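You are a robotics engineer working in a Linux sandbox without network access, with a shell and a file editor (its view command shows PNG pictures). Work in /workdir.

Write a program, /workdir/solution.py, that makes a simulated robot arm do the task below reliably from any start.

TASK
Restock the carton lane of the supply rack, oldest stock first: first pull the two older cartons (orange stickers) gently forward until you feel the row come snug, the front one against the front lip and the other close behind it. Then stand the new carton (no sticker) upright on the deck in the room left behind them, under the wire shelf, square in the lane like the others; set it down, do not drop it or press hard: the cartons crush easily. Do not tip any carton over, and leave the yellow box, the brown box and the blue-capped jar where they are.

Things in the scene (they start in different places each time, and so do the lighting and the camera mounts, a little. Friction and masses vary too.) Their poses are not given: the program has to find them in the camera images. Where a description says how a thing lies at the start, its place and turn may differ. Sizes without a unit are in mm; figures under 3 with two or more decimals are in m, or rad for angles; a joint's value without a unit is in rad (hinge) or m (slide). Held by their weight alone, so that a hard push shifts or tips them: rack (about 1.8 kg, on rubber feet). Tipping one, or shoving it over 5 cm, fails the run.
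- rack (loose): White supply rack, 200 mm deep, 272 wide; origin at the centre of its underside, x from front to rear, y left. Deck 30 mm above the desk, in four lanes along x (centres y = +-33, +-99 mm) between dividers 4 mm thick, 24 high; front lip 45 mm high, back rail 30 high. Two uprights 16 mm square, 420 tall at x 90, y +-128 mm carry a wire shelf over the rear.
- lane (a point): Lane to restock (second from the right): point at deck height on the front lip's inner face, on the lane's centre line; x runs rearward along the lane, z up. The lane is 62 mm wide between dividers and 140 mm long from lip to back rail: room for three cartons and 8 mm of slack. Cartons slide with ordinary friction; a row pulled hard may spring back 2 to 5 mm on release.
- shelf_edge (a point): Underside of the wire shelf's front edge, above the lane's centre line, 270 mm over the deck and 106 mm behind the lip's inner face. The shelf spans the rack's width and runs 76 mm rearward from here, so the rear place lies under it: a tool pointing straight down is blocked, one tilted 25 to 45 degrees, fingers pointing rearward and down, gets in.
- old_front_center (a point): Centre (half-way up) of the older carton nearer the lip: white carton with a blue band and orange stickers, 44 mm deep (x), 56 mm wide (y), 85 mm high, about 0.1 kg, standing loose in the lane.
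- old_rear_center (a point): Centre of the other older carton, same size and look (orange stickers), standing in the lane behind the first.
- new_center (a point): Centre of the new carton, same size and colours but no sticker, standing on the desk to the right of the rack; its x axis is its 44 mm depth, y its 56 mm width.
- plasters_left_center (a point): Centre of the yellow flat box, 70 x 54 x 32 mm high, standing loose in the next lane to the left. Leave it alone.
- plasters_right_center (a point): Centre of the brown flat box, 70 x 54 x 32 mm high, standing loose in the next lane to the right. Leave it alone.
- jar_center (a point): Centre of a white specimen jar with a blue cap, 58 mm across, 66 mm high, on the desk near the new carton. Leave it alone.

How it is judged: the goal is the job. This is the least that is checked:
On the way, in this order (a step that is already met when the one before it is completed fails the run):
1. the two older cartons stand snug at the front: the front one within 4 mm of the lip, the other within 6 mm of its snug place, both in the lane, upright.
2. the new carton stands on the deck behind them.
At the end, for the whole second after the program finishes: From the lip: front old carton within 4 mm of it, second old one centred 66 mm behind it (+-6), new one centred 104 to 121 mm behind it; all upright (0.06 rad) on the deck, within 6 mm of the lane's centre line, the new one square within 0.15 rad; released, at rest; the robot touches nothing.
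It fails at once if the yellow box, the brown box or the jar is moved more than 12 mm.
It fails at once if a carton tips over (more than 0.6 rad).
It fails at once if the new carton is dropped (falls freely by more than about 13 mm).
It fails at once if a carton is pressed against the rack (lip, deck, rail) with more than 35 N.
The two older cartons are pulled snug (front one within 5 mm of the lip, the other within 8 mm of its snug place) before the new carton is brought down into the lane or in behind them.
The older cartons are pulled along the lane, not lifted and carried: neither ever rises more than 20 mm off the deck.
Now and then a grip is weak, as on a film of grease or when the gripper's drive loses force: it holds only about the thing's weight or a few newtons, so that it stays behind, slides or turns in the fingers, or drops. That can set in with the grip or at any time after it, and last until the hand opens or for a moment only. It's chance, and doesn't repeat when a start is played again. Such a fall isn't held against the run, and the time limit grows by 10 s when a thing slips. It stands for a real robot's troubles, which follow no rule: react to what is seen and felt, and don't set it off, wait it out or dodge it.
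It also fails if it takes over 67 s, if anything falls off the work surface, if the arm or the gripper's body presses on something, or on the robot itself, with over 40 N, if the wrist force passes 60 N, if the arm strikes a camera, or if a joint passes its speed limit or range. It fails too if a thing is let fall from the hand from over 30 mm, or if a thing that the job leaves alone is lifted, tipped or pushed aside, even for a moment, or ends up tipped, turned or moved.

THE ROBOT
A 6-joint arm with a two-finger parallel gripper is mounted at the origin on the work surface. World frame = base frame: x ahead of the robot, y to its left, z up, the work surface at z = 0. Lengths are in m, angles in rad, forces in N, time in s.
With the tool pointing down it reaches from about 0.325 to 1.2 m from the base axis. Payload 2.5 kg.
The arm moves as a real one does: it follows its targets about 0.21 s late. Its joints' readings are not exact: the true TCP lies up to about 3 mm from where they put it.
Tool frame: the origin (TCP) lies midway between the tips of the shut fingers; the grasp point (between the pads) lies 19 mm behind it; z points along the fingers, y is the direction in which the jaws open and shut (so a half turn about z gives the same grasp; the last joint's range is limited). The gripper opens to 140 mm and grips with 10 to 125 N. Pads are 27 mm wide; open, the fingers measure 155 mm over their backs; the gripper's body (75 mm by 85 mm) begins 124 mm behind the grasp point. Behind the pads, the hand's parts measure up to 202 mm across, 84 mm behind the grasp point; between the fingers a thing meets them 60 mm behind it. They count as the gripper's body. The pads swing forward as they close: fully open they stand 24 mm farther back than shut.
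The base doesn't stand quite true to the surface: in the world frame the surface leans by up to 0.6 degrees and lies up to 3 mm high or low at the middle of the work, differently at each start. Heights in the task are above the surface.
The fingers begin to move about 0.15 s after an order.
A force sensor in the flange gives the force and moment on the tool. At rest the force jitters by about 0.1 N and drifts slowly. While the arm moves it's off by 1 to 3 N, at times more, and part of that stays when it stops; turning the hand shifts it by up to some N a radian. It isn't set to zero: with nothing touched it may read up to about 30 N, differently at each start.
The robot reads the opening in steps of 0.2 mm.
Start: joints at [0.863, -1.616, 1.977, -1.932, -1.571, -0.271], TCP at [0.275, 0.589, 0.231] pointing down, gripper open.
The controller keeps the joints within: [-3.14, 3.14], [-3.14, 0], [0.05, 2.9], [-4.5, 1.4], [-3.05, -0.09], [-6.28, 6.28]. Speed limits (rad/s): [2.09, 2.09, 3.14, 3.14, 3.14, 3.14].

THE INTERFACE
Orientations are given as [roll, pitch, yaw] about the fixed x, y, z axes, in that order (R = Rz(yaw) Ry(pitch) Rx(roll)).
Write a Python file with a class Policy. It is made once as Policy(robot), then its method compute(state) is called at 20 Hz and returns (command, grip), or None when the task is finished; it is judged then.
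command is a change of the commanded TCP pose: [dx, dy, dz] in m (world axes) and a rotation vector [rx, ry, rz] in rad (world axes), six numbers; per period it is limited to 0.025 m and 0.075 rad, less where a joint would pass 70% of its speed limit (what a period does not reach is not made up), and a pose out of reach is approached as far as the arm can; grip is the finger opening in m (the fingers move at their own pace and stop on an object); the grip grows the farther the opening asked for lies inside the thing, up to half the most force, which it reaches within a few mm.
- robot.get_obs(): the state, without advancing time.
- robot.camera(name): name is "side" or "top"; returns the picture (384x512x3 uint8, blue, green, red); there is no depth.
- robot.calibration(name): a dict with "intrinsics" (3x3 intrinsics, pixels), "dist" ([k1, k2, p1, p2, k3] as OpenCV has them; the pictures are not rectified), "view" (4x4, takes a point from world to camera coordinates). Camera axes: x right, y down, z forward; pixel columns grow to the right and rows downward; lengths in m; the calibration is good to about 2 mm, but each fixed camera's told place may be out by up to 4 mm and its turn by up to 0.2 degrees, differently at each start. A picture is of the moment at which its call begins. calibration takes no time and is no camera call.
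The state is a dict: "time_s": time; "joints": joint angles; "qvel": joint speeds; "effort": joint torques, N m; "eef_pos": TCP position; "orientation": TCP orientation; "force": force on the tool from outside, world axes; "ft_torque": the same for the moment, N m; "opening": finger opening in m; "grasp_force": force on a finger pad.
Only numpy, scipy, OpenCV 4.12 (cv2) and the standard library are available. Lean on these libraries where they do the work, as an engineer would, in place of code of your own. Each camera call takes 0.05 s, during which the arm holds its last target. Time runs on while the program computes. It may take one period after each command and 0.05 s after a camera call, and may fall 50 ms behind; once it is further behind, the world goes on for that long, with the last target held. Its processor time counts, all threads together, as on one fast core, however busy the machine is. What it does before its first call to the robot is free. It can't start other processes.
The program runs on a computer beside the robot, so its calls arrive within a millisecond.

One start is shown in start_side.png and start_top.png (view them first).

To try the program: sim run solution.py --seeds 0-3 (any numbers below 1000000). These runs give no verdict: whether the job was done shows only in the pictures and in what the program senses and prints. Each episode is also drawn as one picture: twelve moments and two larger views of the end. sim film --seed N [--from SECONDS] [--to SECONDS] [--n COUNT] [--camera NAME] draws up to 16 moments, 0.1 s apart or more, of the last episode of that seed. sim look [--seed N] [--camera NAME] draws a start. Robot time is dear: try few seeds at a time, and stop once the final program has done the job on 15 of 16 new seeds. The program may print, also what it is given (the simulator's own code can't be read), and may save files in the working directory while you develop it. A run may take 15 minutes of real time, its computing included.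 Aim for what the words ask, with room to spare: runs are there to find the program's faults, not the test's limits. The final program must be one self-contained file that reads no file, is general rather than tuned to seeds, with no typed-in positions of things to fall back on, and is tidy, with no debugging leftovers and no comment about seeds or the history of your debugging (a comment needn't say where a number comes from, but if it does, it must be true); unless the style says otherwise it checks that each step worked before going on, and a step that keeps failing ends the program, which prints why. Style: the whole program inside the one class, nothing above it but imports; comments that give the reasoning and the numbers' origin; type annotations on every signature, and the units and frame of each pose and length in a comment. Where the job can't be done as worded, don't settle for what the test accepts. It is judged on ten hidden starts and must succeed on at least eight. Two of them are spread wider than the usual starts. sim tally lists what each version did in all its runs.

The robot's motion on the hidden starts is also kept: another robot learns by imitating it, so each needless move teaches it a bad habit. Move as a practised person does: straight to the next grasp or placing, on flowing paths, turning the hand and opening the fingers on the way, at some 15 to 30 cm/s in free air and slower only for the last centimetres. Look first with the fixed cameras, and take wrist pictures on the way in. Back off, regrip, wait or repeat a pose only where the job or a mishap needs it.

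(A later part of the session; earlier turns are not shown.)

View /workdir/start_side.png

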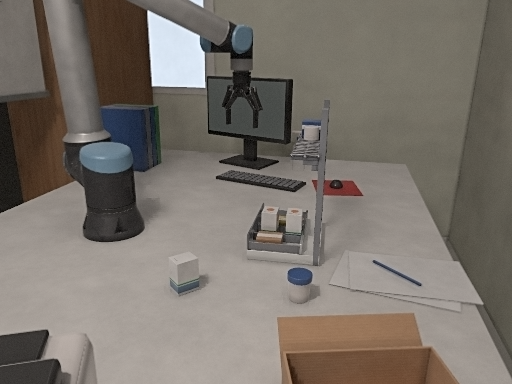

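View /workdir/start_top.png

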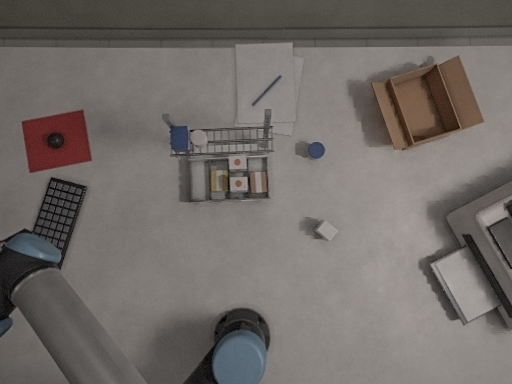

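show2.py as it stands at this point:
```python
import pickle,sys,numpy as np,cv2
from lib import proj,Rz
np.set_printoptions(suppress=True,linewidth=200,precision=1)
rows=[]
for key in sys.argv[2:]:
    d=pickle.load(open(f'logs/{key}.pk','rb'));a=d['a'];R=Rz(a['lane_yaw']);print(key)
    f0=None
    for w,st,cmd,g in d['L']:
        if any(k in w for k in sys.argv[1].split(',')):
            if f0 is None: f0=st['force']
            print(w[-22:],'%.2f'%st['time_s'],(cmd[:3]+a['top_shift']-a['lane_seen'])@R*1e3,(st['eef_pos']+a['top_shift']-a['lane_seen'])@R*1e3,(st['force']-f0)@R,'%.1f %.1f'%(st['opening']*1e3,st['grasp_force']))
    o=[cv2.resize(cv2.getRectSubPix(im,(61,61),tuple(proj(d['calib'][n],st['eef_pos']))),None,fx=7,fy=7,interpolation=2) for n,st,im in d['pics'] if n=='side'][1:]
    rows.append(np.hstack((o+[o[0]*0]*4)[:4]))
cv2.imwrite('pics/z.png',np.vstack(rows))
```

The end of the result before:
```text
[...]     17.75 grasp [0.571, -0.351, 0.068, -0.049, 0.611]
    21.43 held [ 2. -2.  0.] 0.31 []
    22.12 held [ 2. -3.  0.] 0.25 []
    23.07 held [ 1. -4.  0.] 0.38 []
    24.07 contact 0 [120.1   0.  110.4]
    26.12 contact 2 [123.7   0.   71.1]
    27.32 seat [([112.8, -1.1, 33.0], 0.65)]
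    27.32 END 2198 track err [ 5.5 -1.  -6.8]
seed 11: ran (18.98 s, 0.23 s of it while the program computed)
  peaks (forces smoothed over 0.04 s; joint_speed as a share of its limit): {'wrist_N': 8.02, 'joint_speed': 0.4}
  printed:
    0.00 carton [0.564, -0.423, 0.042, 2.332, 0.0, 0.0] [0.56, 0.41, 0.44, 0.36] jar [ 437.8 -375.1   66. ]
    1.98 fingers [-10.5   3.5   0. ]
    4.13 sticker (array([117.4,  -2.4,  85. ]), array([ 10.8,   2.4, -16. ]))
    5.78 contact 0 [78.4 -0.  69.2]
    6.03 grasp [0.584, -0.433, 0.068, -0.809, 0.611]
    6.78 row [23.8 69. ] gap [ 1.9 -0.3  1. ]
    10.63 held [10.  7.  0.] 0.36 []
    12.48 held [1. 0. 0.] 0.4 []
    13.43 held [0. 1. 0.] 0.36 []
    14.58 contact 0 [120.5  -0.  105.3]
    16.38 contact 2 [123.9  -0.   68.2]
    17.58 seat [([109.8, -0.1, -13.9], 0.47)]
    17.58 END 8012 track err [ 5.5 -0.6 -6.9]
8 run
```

```bash
cd /workdir; python3 show2.py _slide 6899 | cut -c11-130 ; python3 show2.py _slide,_insert 0486 | cut -c11-130 | awk 'NR%2==0';python3 show2.py _carry,_put_back 2198 | cut -c1-130 | head -20
cat > show3.py <<'E'
import pickle,sys,numpy as np,cv2
rows=[]
for a in sys.argv[1:]:
    key,*ts=a.split(':');d=pickle.load(open(f'logs/{key}.pk','rb'));o=[]
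    for t in ts:
        for n in('top','side'):
            _,st,im=min([p for p in d['pics'] if p[0]==n],key=lambda p:abs(p[1]['time_s']-float(t)))
            o.append(cv2.resize(im[100:330,170:400] if n=='top' else im[154:384,100:330],None,fx=2,fy=2,interpolation=2))
    rows.append(np.hstack(o))
cv2.imwrite('pics/z.png',np.vstack(rows))
E
python3 show3.py 2765:10.3:13.2 6899:15.2:17.7 2198:10.3:11.6
```

View /workdir/pics/z.png

```text

_slide 3.99 [106.9  -1.6  69.1] [119.   -2.1  53.4] [0. 0. 0.] 55.2 30.9
_slide 4.09 [104.9  -1.1  69.1] [119.1  -2.1  53.4] [-0.7  0.1  0.5] 55.2 31.0
_slide 4.14 [101.9  -0.6  69.1] [119.   -2.1  53.4] [ 2.  -0.2 -3. ] 55.0 29.8
_slide 4.19 [98.9 -0.2 69.1] [118.7  -1.9  53.4] [ 2.3 -0.7 -4.4] 55.0 29.9
_slide 4.24 [95.9 -0.2 69.1] [117.7  -1.7  53.5] [ 2.3 -1.  -5.3] 55.0 29.9
_slide 4.29 [92.9 -0.2 69.1] [116.2  -1.4  53.5] [ 3.  -0.9 -5.7] 55.0 29.9
_slide 4.39 [89.9 -0.2 69.1] [112.1  -0.8  53.5] [ 2.1 -0.1 -5.1] 55.0 29.9
_slide 4.44 [87.  -0.2 69.1] [110.2  -0.6  53.6] [ 3.2 -0.8 -5.9] 55.0 29.9
_slide 4.49 [84.9 -0.2 69.1] [108.1  -0.5  53.6] [ 2.9 -1.4 -6.1] 55.0 29.9
_slide 4.54 [83.5 -0.2 69.1] [105.8  -0.4  53.6] [ 2.8 -0.1 -5.8] 55.0 29.9
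_slide 4.59 [82.5 -0.2 69.1] [103.3  -0.3  53.6] [ 2.6 -0.1 -5. ] 55.0 29.9
_slide 4.64 [81.8 -0.2 69.1] [101.   -0.3  53.6] [ 2.8 -0.6 -5.2] 55.0 29.9
_slide 4.74 [81.3 -0.2 69.1] [97.1 -0.2 53.6] [ 3.1 -0.4 -5.7] 55.0 29.9
_slide 4.79 [80.8 -0.2 69.1] [95.8 -0.2 53.7] [ 2.7 -0.5 -5.4] 55.0 29.9
_slide 4.84 [80.3 -0.2 69.1] [94.8 -0.2 53.7] [ 3.3  0.2 -5.5] 55.0 29.9
_slide 4.89 [79.8 -0.2 69.1] [93.9 -0.2 53.7] [ 3.1 -0.9 -5.2] 55.0 29.9
_slide 4.94 [79.3 -0.2 69.1] [93.2 -0.2 53.7] [ 3.  -0.3 -4.9] 55.0 29.9
_slide 4.99 [78.8 -0.2 69.1] [92.6 -0.2 53.7] [ 2.5 -0.5 -4.8] 55.0 29.9
_slide 5.04 [78.3 -0.2 69.1] [92.  -0.2 53.7] [ 2.9 -0.6 -4.8] 55.0 29.9
_slide 5.09 [77.8 -0.2 69.1] [91.4 -0.2 53.7] [ 3.  -0.6 -4.5] 55.0 29.9
_slide 5.14 [77.3 -0.2 69.1] [90.9 -0.2 53.7] [ 3.2 -0.8 -4.9] 55.0 29.9
_slide 5.19 [76.8 -0.2 69.1] [90.4 -0.2 53.7] [ 3.1 -0.7 -4.7] 55.0 29.9
_slide 5.24 [76.3 -0.2 69.1] [89.9 -0.2 53.7] [ 3.3 -0.3 -4.8] 55.0 29.9
_slide 5.29 [75.8 -0.2 69.1] [89.4 -0.2 53.7] [ 3.5 -0.5 -5.1] 55.0 29.9
_slide 5.34 [75.3 -0.2 69.1] [88.9 -0.2 53.7] [ 3.  -0.9 -4.8] 55.0 29.9
_slide 5.39 [74.8 -0.2 69.1] [88.4 -0.3 53.7] [ 4.5 -1.1 -6.1] 55.0 29.9
_slide 5.44 [74.3 -0.2 69.1] [88.  -0.3 53.8] [ 4.7 -1.2 -5.4] 55.0 29.9
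_slide 5.49 [73.8 -0.2 69.1] [87.5 -0.3 53.8] [ 5.1 -0.6 -5.5] 55.0 29.9
_slide 5.54 [73.3 -0.2 69.1] [87.  -0.3 53.8] [ 4.7 -0.9 -5.8] 55.0 29.9
_slide 5.59 [72.8 -0.2 69.1] [86.5 -0.3 53.8] [ 5.  -0.5 -6. ] 55.0 29.9
_slide 5.64 [72.3 -0.2 69.1] [86.  -0.3 53.8] [ 5.1 -0.7 -6. ] 55.0 29.9
_slide 5.69 [71.8 -0.2 69.1] [85.5 -0.3 53.8] [ 5.2 -0.7 -5.9] 55.0 30.0
_slide 5.74 [71.3 -0.2 69.1] [85.  -0.3 53.8] [ 4.5 -1.  -5.8] 55.0 30.0
_slide 5.79 [70.8 -0.2 69.1] [84.5 -0.3 53.8] [ 5.4 -0.8 -5.8] 55.0 30.0
_slide 5.84 [70.3 -0.2 69.1] [84.  -0.3 53.8] [ 5.1 -1.  -5.9] 55.0 30.0
_slide 5.89 [69.8 -0.2 69.1] [83.5 -0.3 53.8] [ 4.6 -1.1 -5.5] 55.0 30.0
_slide 5.94 [69.3 -0.2 69.1] [83.  -0.3 53.8] [ 4.8 -1.  -5.1] 55.0 30.0
_slide 5.99 [68.8 -0.2 69.1] [82.5 -0.3 53.8] [ 4.5 -1.3 -5.6] 55.0 30.0
_slide 7.34 [78.2  0.1 69. ] [89.6 -0.2 53.1] [ 0.4 -0.7 -3.5] 55.0 30.1
_slide 7.44 [77.7  0.1 69. ] [89.7 -0.2 53.1] [-0.1 -0.9 -3.3] 55.0 30.2
_slide 7.49 [77.2  0.1 69. ] [89.6 -0.2 53.1] [ 1.2 -1.2 -4.4] 55.0 30.1
_slide 7.54 [76.7  0.1 69. ] [89.5 -0.1 53.1] [ 1.8 -1.  -5.6] 55.0 30.2
_slide 7.59 [76.2  0.1 69. ] [89.2 -0.1 53.2] [ 1.7 -0.8 -5.8] 55.0 30.2
_slide 7.64 [75.7  0.1 69. ] [88.8  0.  53.2] [ 2.1 -0.4 -6.5] 55.0 30.2
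_slide 7.69 [75.2  0.1 69. ] [88.5  0.  53.4] [ 3.7 -1.2 -5.9] 55.0 30.1
_slide 7.74 [74.7  0.1 69. ] [88.2  0.  53.5] [ 4.3 -1.  -5.4] 55.0 30.1
_slide 7.79 [74.2  0.1 69. ] [87.8  0.  53.6] [ 4.4 -0.9 -5.7] 55.0 30.1
_slide 7.84 [73.7  0.1 69. ] [87.3  0.  53.6] [ 4.  -1.  -5.6] 55.0 30.1
_slide 7.89 [73.2  0.1 69. ] [86.8  0.  53.6] [ 4.5 -1.5 -5.8] 55.0 30.1
_slide 7.94 [72.7  0.1 69. ] [86.3  0.  53.6] [ 4.5 -1.6 -5.9] 55.0 30.1
_slide 7.99 [72.2  0.1 69. ] [85.9  0.1 53.7] [ 4.8 -1.1 -5.4] 55.0 30.0
_slide 8.04 [71.7  0.1 69. ] [85.4  0.1 53.7] [ 4.6 -1.6 -5.7] 55.0 30.0
_slide 8.09 [71.2  0.1 69. ] [84.9  0.1 53.7] [ 4.5 -1.6 -5.3] 55.0 30.0
_slide 8.14 [70.7  0.1 69. ] [84.4  0.1 53.7] [ 4.5 -1.3 -5.8] 55.0 30.0
_slide 8.19 [70.2  0.1 69. ] [83.9  0.1 53.7] [ 4.3 -2.1 -5.5] 55.0 30.0
_slide 8.24 [69.7  0.1 69. ] [83.4  0.1 53.7] [ 5.  -1.3 -5.7] 55.0 30.0
_slide 8.29 [69.2  0.1 69. ] [82.9  0.1 53.7] [ 4.7 -1.5 -5.7] 55.0 30.0
_slide 9.64 [78.1 -0.  69. ] [89.6  0.1 53.1] [-0.1 -0.  -3.3] 55.0 30.1
_slide 9.74 [77.6 -0.  69. ] [89.6  0.1 53.1] [-0.2  0.2 -3.1] 55.0 30.1
_slide 9.79 [77.1 -0.  69. ] [89.6  0.1 53.1] [ 1.   0.  -4.2] 55.0 30.1
_slide 9.84 [76.6 -0.  69. ] [89.4  0.1 53.2] [ 1.8 -0.  -5.7] 55.0 30.1
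_slide 9.89 [76.1  0.  69. ] [89.1  0.  53.2] [ 1.8 -0.4 -6.6] 55.0 30.1
_slide 9.94 [75.6 -0.  69. ] [88.8  0.  53.3] [ 5.6 -0.2 -7.1] 55.0 30.1
_slide 9.99 [75.1 -0.  69. ] [88.6  0.  53.5] [ 8.2 -0.1 -8.9] 55.0 30.1
_slide 10.04 [74.6 -0.  69. ] [88.3 -0.  53.7] [  7.5   0.2 -10.3] 55.0 30.2
ff/_ease_off 10.09 [77.5 -0.  69. ] [87.8 -0.  53.6] [ 7.2  0.3 -9.6] 55.0 30.2
_slide 4.66 [125.5  -0.   69.1] [137.5  -0.5  53.4] [0. 0. 0.] 55.2 31.4
_slide 4.81 [120.5   0.   69.2] [137.6  -0.5  53.4] [ 2.  -1.3 -3.2] 55.2 31.4
_slide 4.91 [114.5   0.   69.2] [136.3  -0.4  53.4] [ 3.4 -0.8 -5.8] 55.4 16.9
_slide 5.06 [108.5   0.   69.2] [130.8  -0.1  53.7] [ 2.9 -0.4 -4.8] 55.2 31.7
_slide 5.16 [102.5   0.   69.2] [126.8  -0.1  53.8] [ 3.7 -0.5 -5. ] 55.2 31.7
_slide 5.26 [96.5  0.  69.2] [121.8  -0.   53.7] [ 3.8 -1.4 -4.5] 55.2 31.7
_slide 5.41 [90.5 -0.  69.2] [113.7  -0.   53.8] [ 3.1 -0.4 -4.5] 55.2 31.7
_slide 5.51 [86.6  0.  69.2] [109.2  -0.1  53.9] [ 3.8 -0.8 -3.8] 55.2 31.7
_slide 5.61 [84.6  0.  69.2] [104.5  -0.1  53.9] [ 4.1 -0.3 -3.8] 55.2 31.7
_slide 5.76 [83.6  0.  69.2] [98.9 -0.1 54. ] [ 4.  -0.4 -3.3] 55.2 31.7
_slide 5.86 [82.6  0.  69.2] [97.  -0.1 54. ] [ 4.4 -1.  -3.1] 55.2 31.7
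_slide 5.96 [81.6  0.  69.2] [95.6 -0.1 54. ] [ 4.1 -0.7 -2.9] 55.2 31.7
_slide 6.06 [80.6  0.  69.2] [94.5 -0.1 54.1] [ 4.7 -0.4 -3.5] 55.2 31.7
_slide 6.16 [79.6  0.  69.2] [93.4 -0.1 54.1] [ 4.7 -0.9 -3.7] 55.2 31.7
_slide 6.26 [78.6  0.  69.2] [92.4 -0.1 54.1] [ 4.7 -0.7 -2.7] 55.2 31.7
_slide 6.36 [77.6 -0.  69.2] [91.4 -0.1 54.1] [ 4.2 -1.5 -2.6] 55.2 31.7
_slide 6.46 [76.6  0.  69.3] [90.4 -0.1 54.1] [ 4.1 -1.1 -2.9] 55.2 31.7
_slide 6.56 [75.6  0.  69.3] [89.4 -0.1 54.1] [ 4.3 -0.7 -2.6] 55.2 31.7
_slide 6.66 [74.6  0.  69.3] [88.4 -0.1 54.1] [ 4.3 -1.2 -2.9] 55.2 31.7
ff/_ease_off 6.76 [77.2  0.  69.3] [87.5 -0.1 54.3] [11.3 -0.5 -5.9] 55.2 31.7
eel 13.36 [130.1   0.  114.9] [141.9  -9.  103. ] [ 1.4 -0.  -6.8] 55.2 25.3
eel 13.46 [128.9  -0.  110.5] [141.7  -3.6 102.4] [ 2.4 -0.6 -6.4] 55.2 25.3
eel 13.56 [127.5   0.  110. ] [141.1  -1.4 100. ] [ 2.5 -0.9 -6.5] 55.2 25.3
eel 13.66 [126.4   0.  109.7] [140.   -0.5  97.1] [ 2.  -0.5 -6.2] 55.2 25.3
eel 13.76 [125.3   0.  109.3] [138.9  -0.2  95.3] [ 2.3 -1.2 -6.7] 55.2 25.3
eel 13.86 [124.2   0.  109. ] [137.8  -0.1  94.5] [ 2.8 -1.2 -6.6] 55.2 25.3
eel 13.96 [123.    0.  108.6] [136.6  -0.   93.9] [ 2.5 -0.7 -6.4] 55.2 25.3
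eel 14.06 [121.9   0.  108.3] [135.5   0.   93.5] [ 2.3 -0.8 -6.3] 55.2 25.3
eel 14.16 [120.8   0.  107.9] [134.4   0.   93.1] [ 3.4 -0.7 -6.3] 55.2 25.3
eel 14.26 [119.6  -0.  107.6] [133.4   0.   92.9] [ 3.6 -0.4 -6.1] 55.2 25.0
eel 14.36 [118.5   0.  107.2] [132.3   0.   92.5] [ 3.4 -0.8 -5.7] 55.2 24.8
eel 14.46 [117.4   0.  106.9] [131.2  -0.   92.2] [ 3.8 -1.  -5.5] 55.2 24.6
eel 14.56 [116.3   0.  106.5] [130.1  -0.   91.9] [ 4.2 -0.8 -5.3] 55.2 24.5
eel 14.66 [115.1   0.  106.2] [128.9  -0.   91.5] [ 4.  -0.7 -5.3] 55.2 24.5
eel 14.76 [114.    0.  105.8] [127.8  -0.   91.2] [ 4.3 -1.3 -5. ] 55.2 24.5
eel 14.86 [113.3   0.  105.6] [126.7  -0.   90.9] [ 4.1 -0.8 -5.4] 55.2 24.4
eel 14.96 [114.    0.  105.3] [125.7  -0.   90.6] [ 4.3 -1.4 -5.4] 55.2 24.4
eel 15.06 [117.7  -0.  104.6] [124.9  -0.   90.3] [ 4.  -1.4 -5.3] 55.2 24.3
eel 15.16 [118.    0.  102.8] [125.4   0.   89.8] [ 3.  -1.2 -6.6] 55.2 24.3
eel 15.26 [118.    0.  100.9] [127.   0.  89.] [ 3.4 -1.  -6.5] 55.2 24.4
eel 15.36 [118.    0.   98.9] [128.1   0.   87.7] [ 2.2 -1.1 -6.4] 55.2 24.4
eel 15.46 [118.   0.  97.] [128.5   0.   86. ] [ 1.6 -0.6 -6. ] 55.2 24.4
eel 15.56 [118.   0.  95.] [128.7   0.   84.2] [ 2.3 -1.3 -6.4] 55.2 24.4
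eel 15.66 [118.   0.  93.] [128.7   0.   82.2] [ 2.1 -1.1 -6.2] 55.2 24.3
eel 15.76 [118.    0.   89.5] [128.7   0.   80.3] [ 2.3 -0.5 -6. ] 55.2 24.3
eel 15.86 [118.    0.   84.6] [128.8   0.   78.2] [ 1.9 -1.3 -5.5] 55.2 24.3
eel 15.96 [118.    0.   79.7] [128.9   0.   75.2] [ 3.  -0.5 -5.7] 55.2 24.3
eel 16.06 [118.    0.   75.3] [129.   -0.   71.2] [ 2.8 -1.3 -5. ] 55.2 24.3
eel 16.16 [118.    0.   74.2] [129.   -0.   66.6] [ 2.7 -0.9 -5.8] 55.2 24.1
eel 16.26 [118.    0.   73.3] [128.9  -0.   62.5] [ 2.8 -1.3 -6.6] 55.2 23.8
eel 16.36 [118.    0.   72.5] [128.8   0.   60.1] [ 2.3 -1.1 -6.1] 55.2 23.6
eel 16.46 [118.    0.   71.6] [128.8   0.   58.6] [ 2.5 -0.9 -5.8] 55.2 23.6
2198
_carry 9.82 [ 148.9 -284.8   40. ] [ 159.8 -284.5   23.3] [0. 0. 0.] 55.2 23.9
_carry 9.87 [ 148.9 -284.8   42.5] [ 159.9 -284.5   23.3] [ 0.1 -0.1  0.7] 55.2 24.0
_carry 9.92 [ 148.9 -284.8   47.2] [ 159.9 -284.5   23.4] [ 2.2 -1.6 -3.9] 55.2 23.9
_carry 9.97 [ 148.9 -284.8   53.9] [ 159.7 -284.4   23.6] [ 3.  -1.2 -7.4] 55.2 23.9
_carry 10.02 [ 148.9 -284.8   62.6] [ 159.6 -284.2   24.6] [ 2.3 -1.1 -8.3] 55.2 23.9
_carry 10.07 [ 148.9 -284.8   72.3] [ 159.6 -284.2   26.7] [ 2.9 -1.5 -8.1] 55.7 11.0
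_put_back/_wait 10.12 [ 148.9 -284.8   82. ] [ 159.6 -284.2   30.3] [ 2.8 -2.3 -7.7] 55.9 3.3
_put_back/_wait 10.17 [ 148.9 -284.8   82. ] [ 159.6 -284.3   35.4] [ 3.1 -1.8 -7.4] 55.9 2.6
_put_back/_wait 10.22 [ 148.9 -284.8   82. ] [ 159.7 -284.4   42. ] [ 3.1 -1.  -7.8] 55.9 2.1
_put_back/_wait 10.27 [ 148.9 -284.8   82. ] [ 159.8 -284.5   49. ] [ 2.5 -1.6 -5.4] 55.9 1.5
_put_back/_set_down 10.32 [ 148.9 -284.8   81.5] [ 160.  -284.6   54.9] [ 3.  -1.3 -5.5] 55.7 1.1
_carry 21.02 [ 153.7 -283.7   40. ] [ 164.7 -283.3   23.3] [ 1.  -0.5 -0.1] 55.2 23.9
_carry 21.07 [ 153.7 -283.7   42.5] [ 164.7 -283.3   23.3] [ 0.7 -0.9 -0.2] 55.2 23.9
_carry 21.12 [ 153.7 -283.7   47.2] [ 164.7 -283.3   23.4] [ 2.  -1.5 -3.7] 55.2 23.8
_carry 21.18 [ 153.7 -283.7   53.9] [ 164.6 -283.2   23.6] [ 3.2 -1.4 -7.6] 55.2 23.9
_carry 21.23 [ 153.7 -283.7   62.5] [ 164.5 -283.1   24.6] [ 3.3 -2.  -8. ] 55.2 23.9
_carry 21.27 [ 153.7 -283.7   72.3] [ 164.4 -283.    26.7] [ 3.  -1.4 -8.3] 55.2 23.9
_carry 21.32 [ 153.7 -283.7   82. ] [ 164.4 -283.    30.3] [ 3.2 -1.6 -8.3] 55.2 23.9
_carry 21.38 [ 153.6 -283.2   91.9] [ 164.4 -283.1   35.3] [ 3.4 -1.6 -8.5] 55.2 23.9
```

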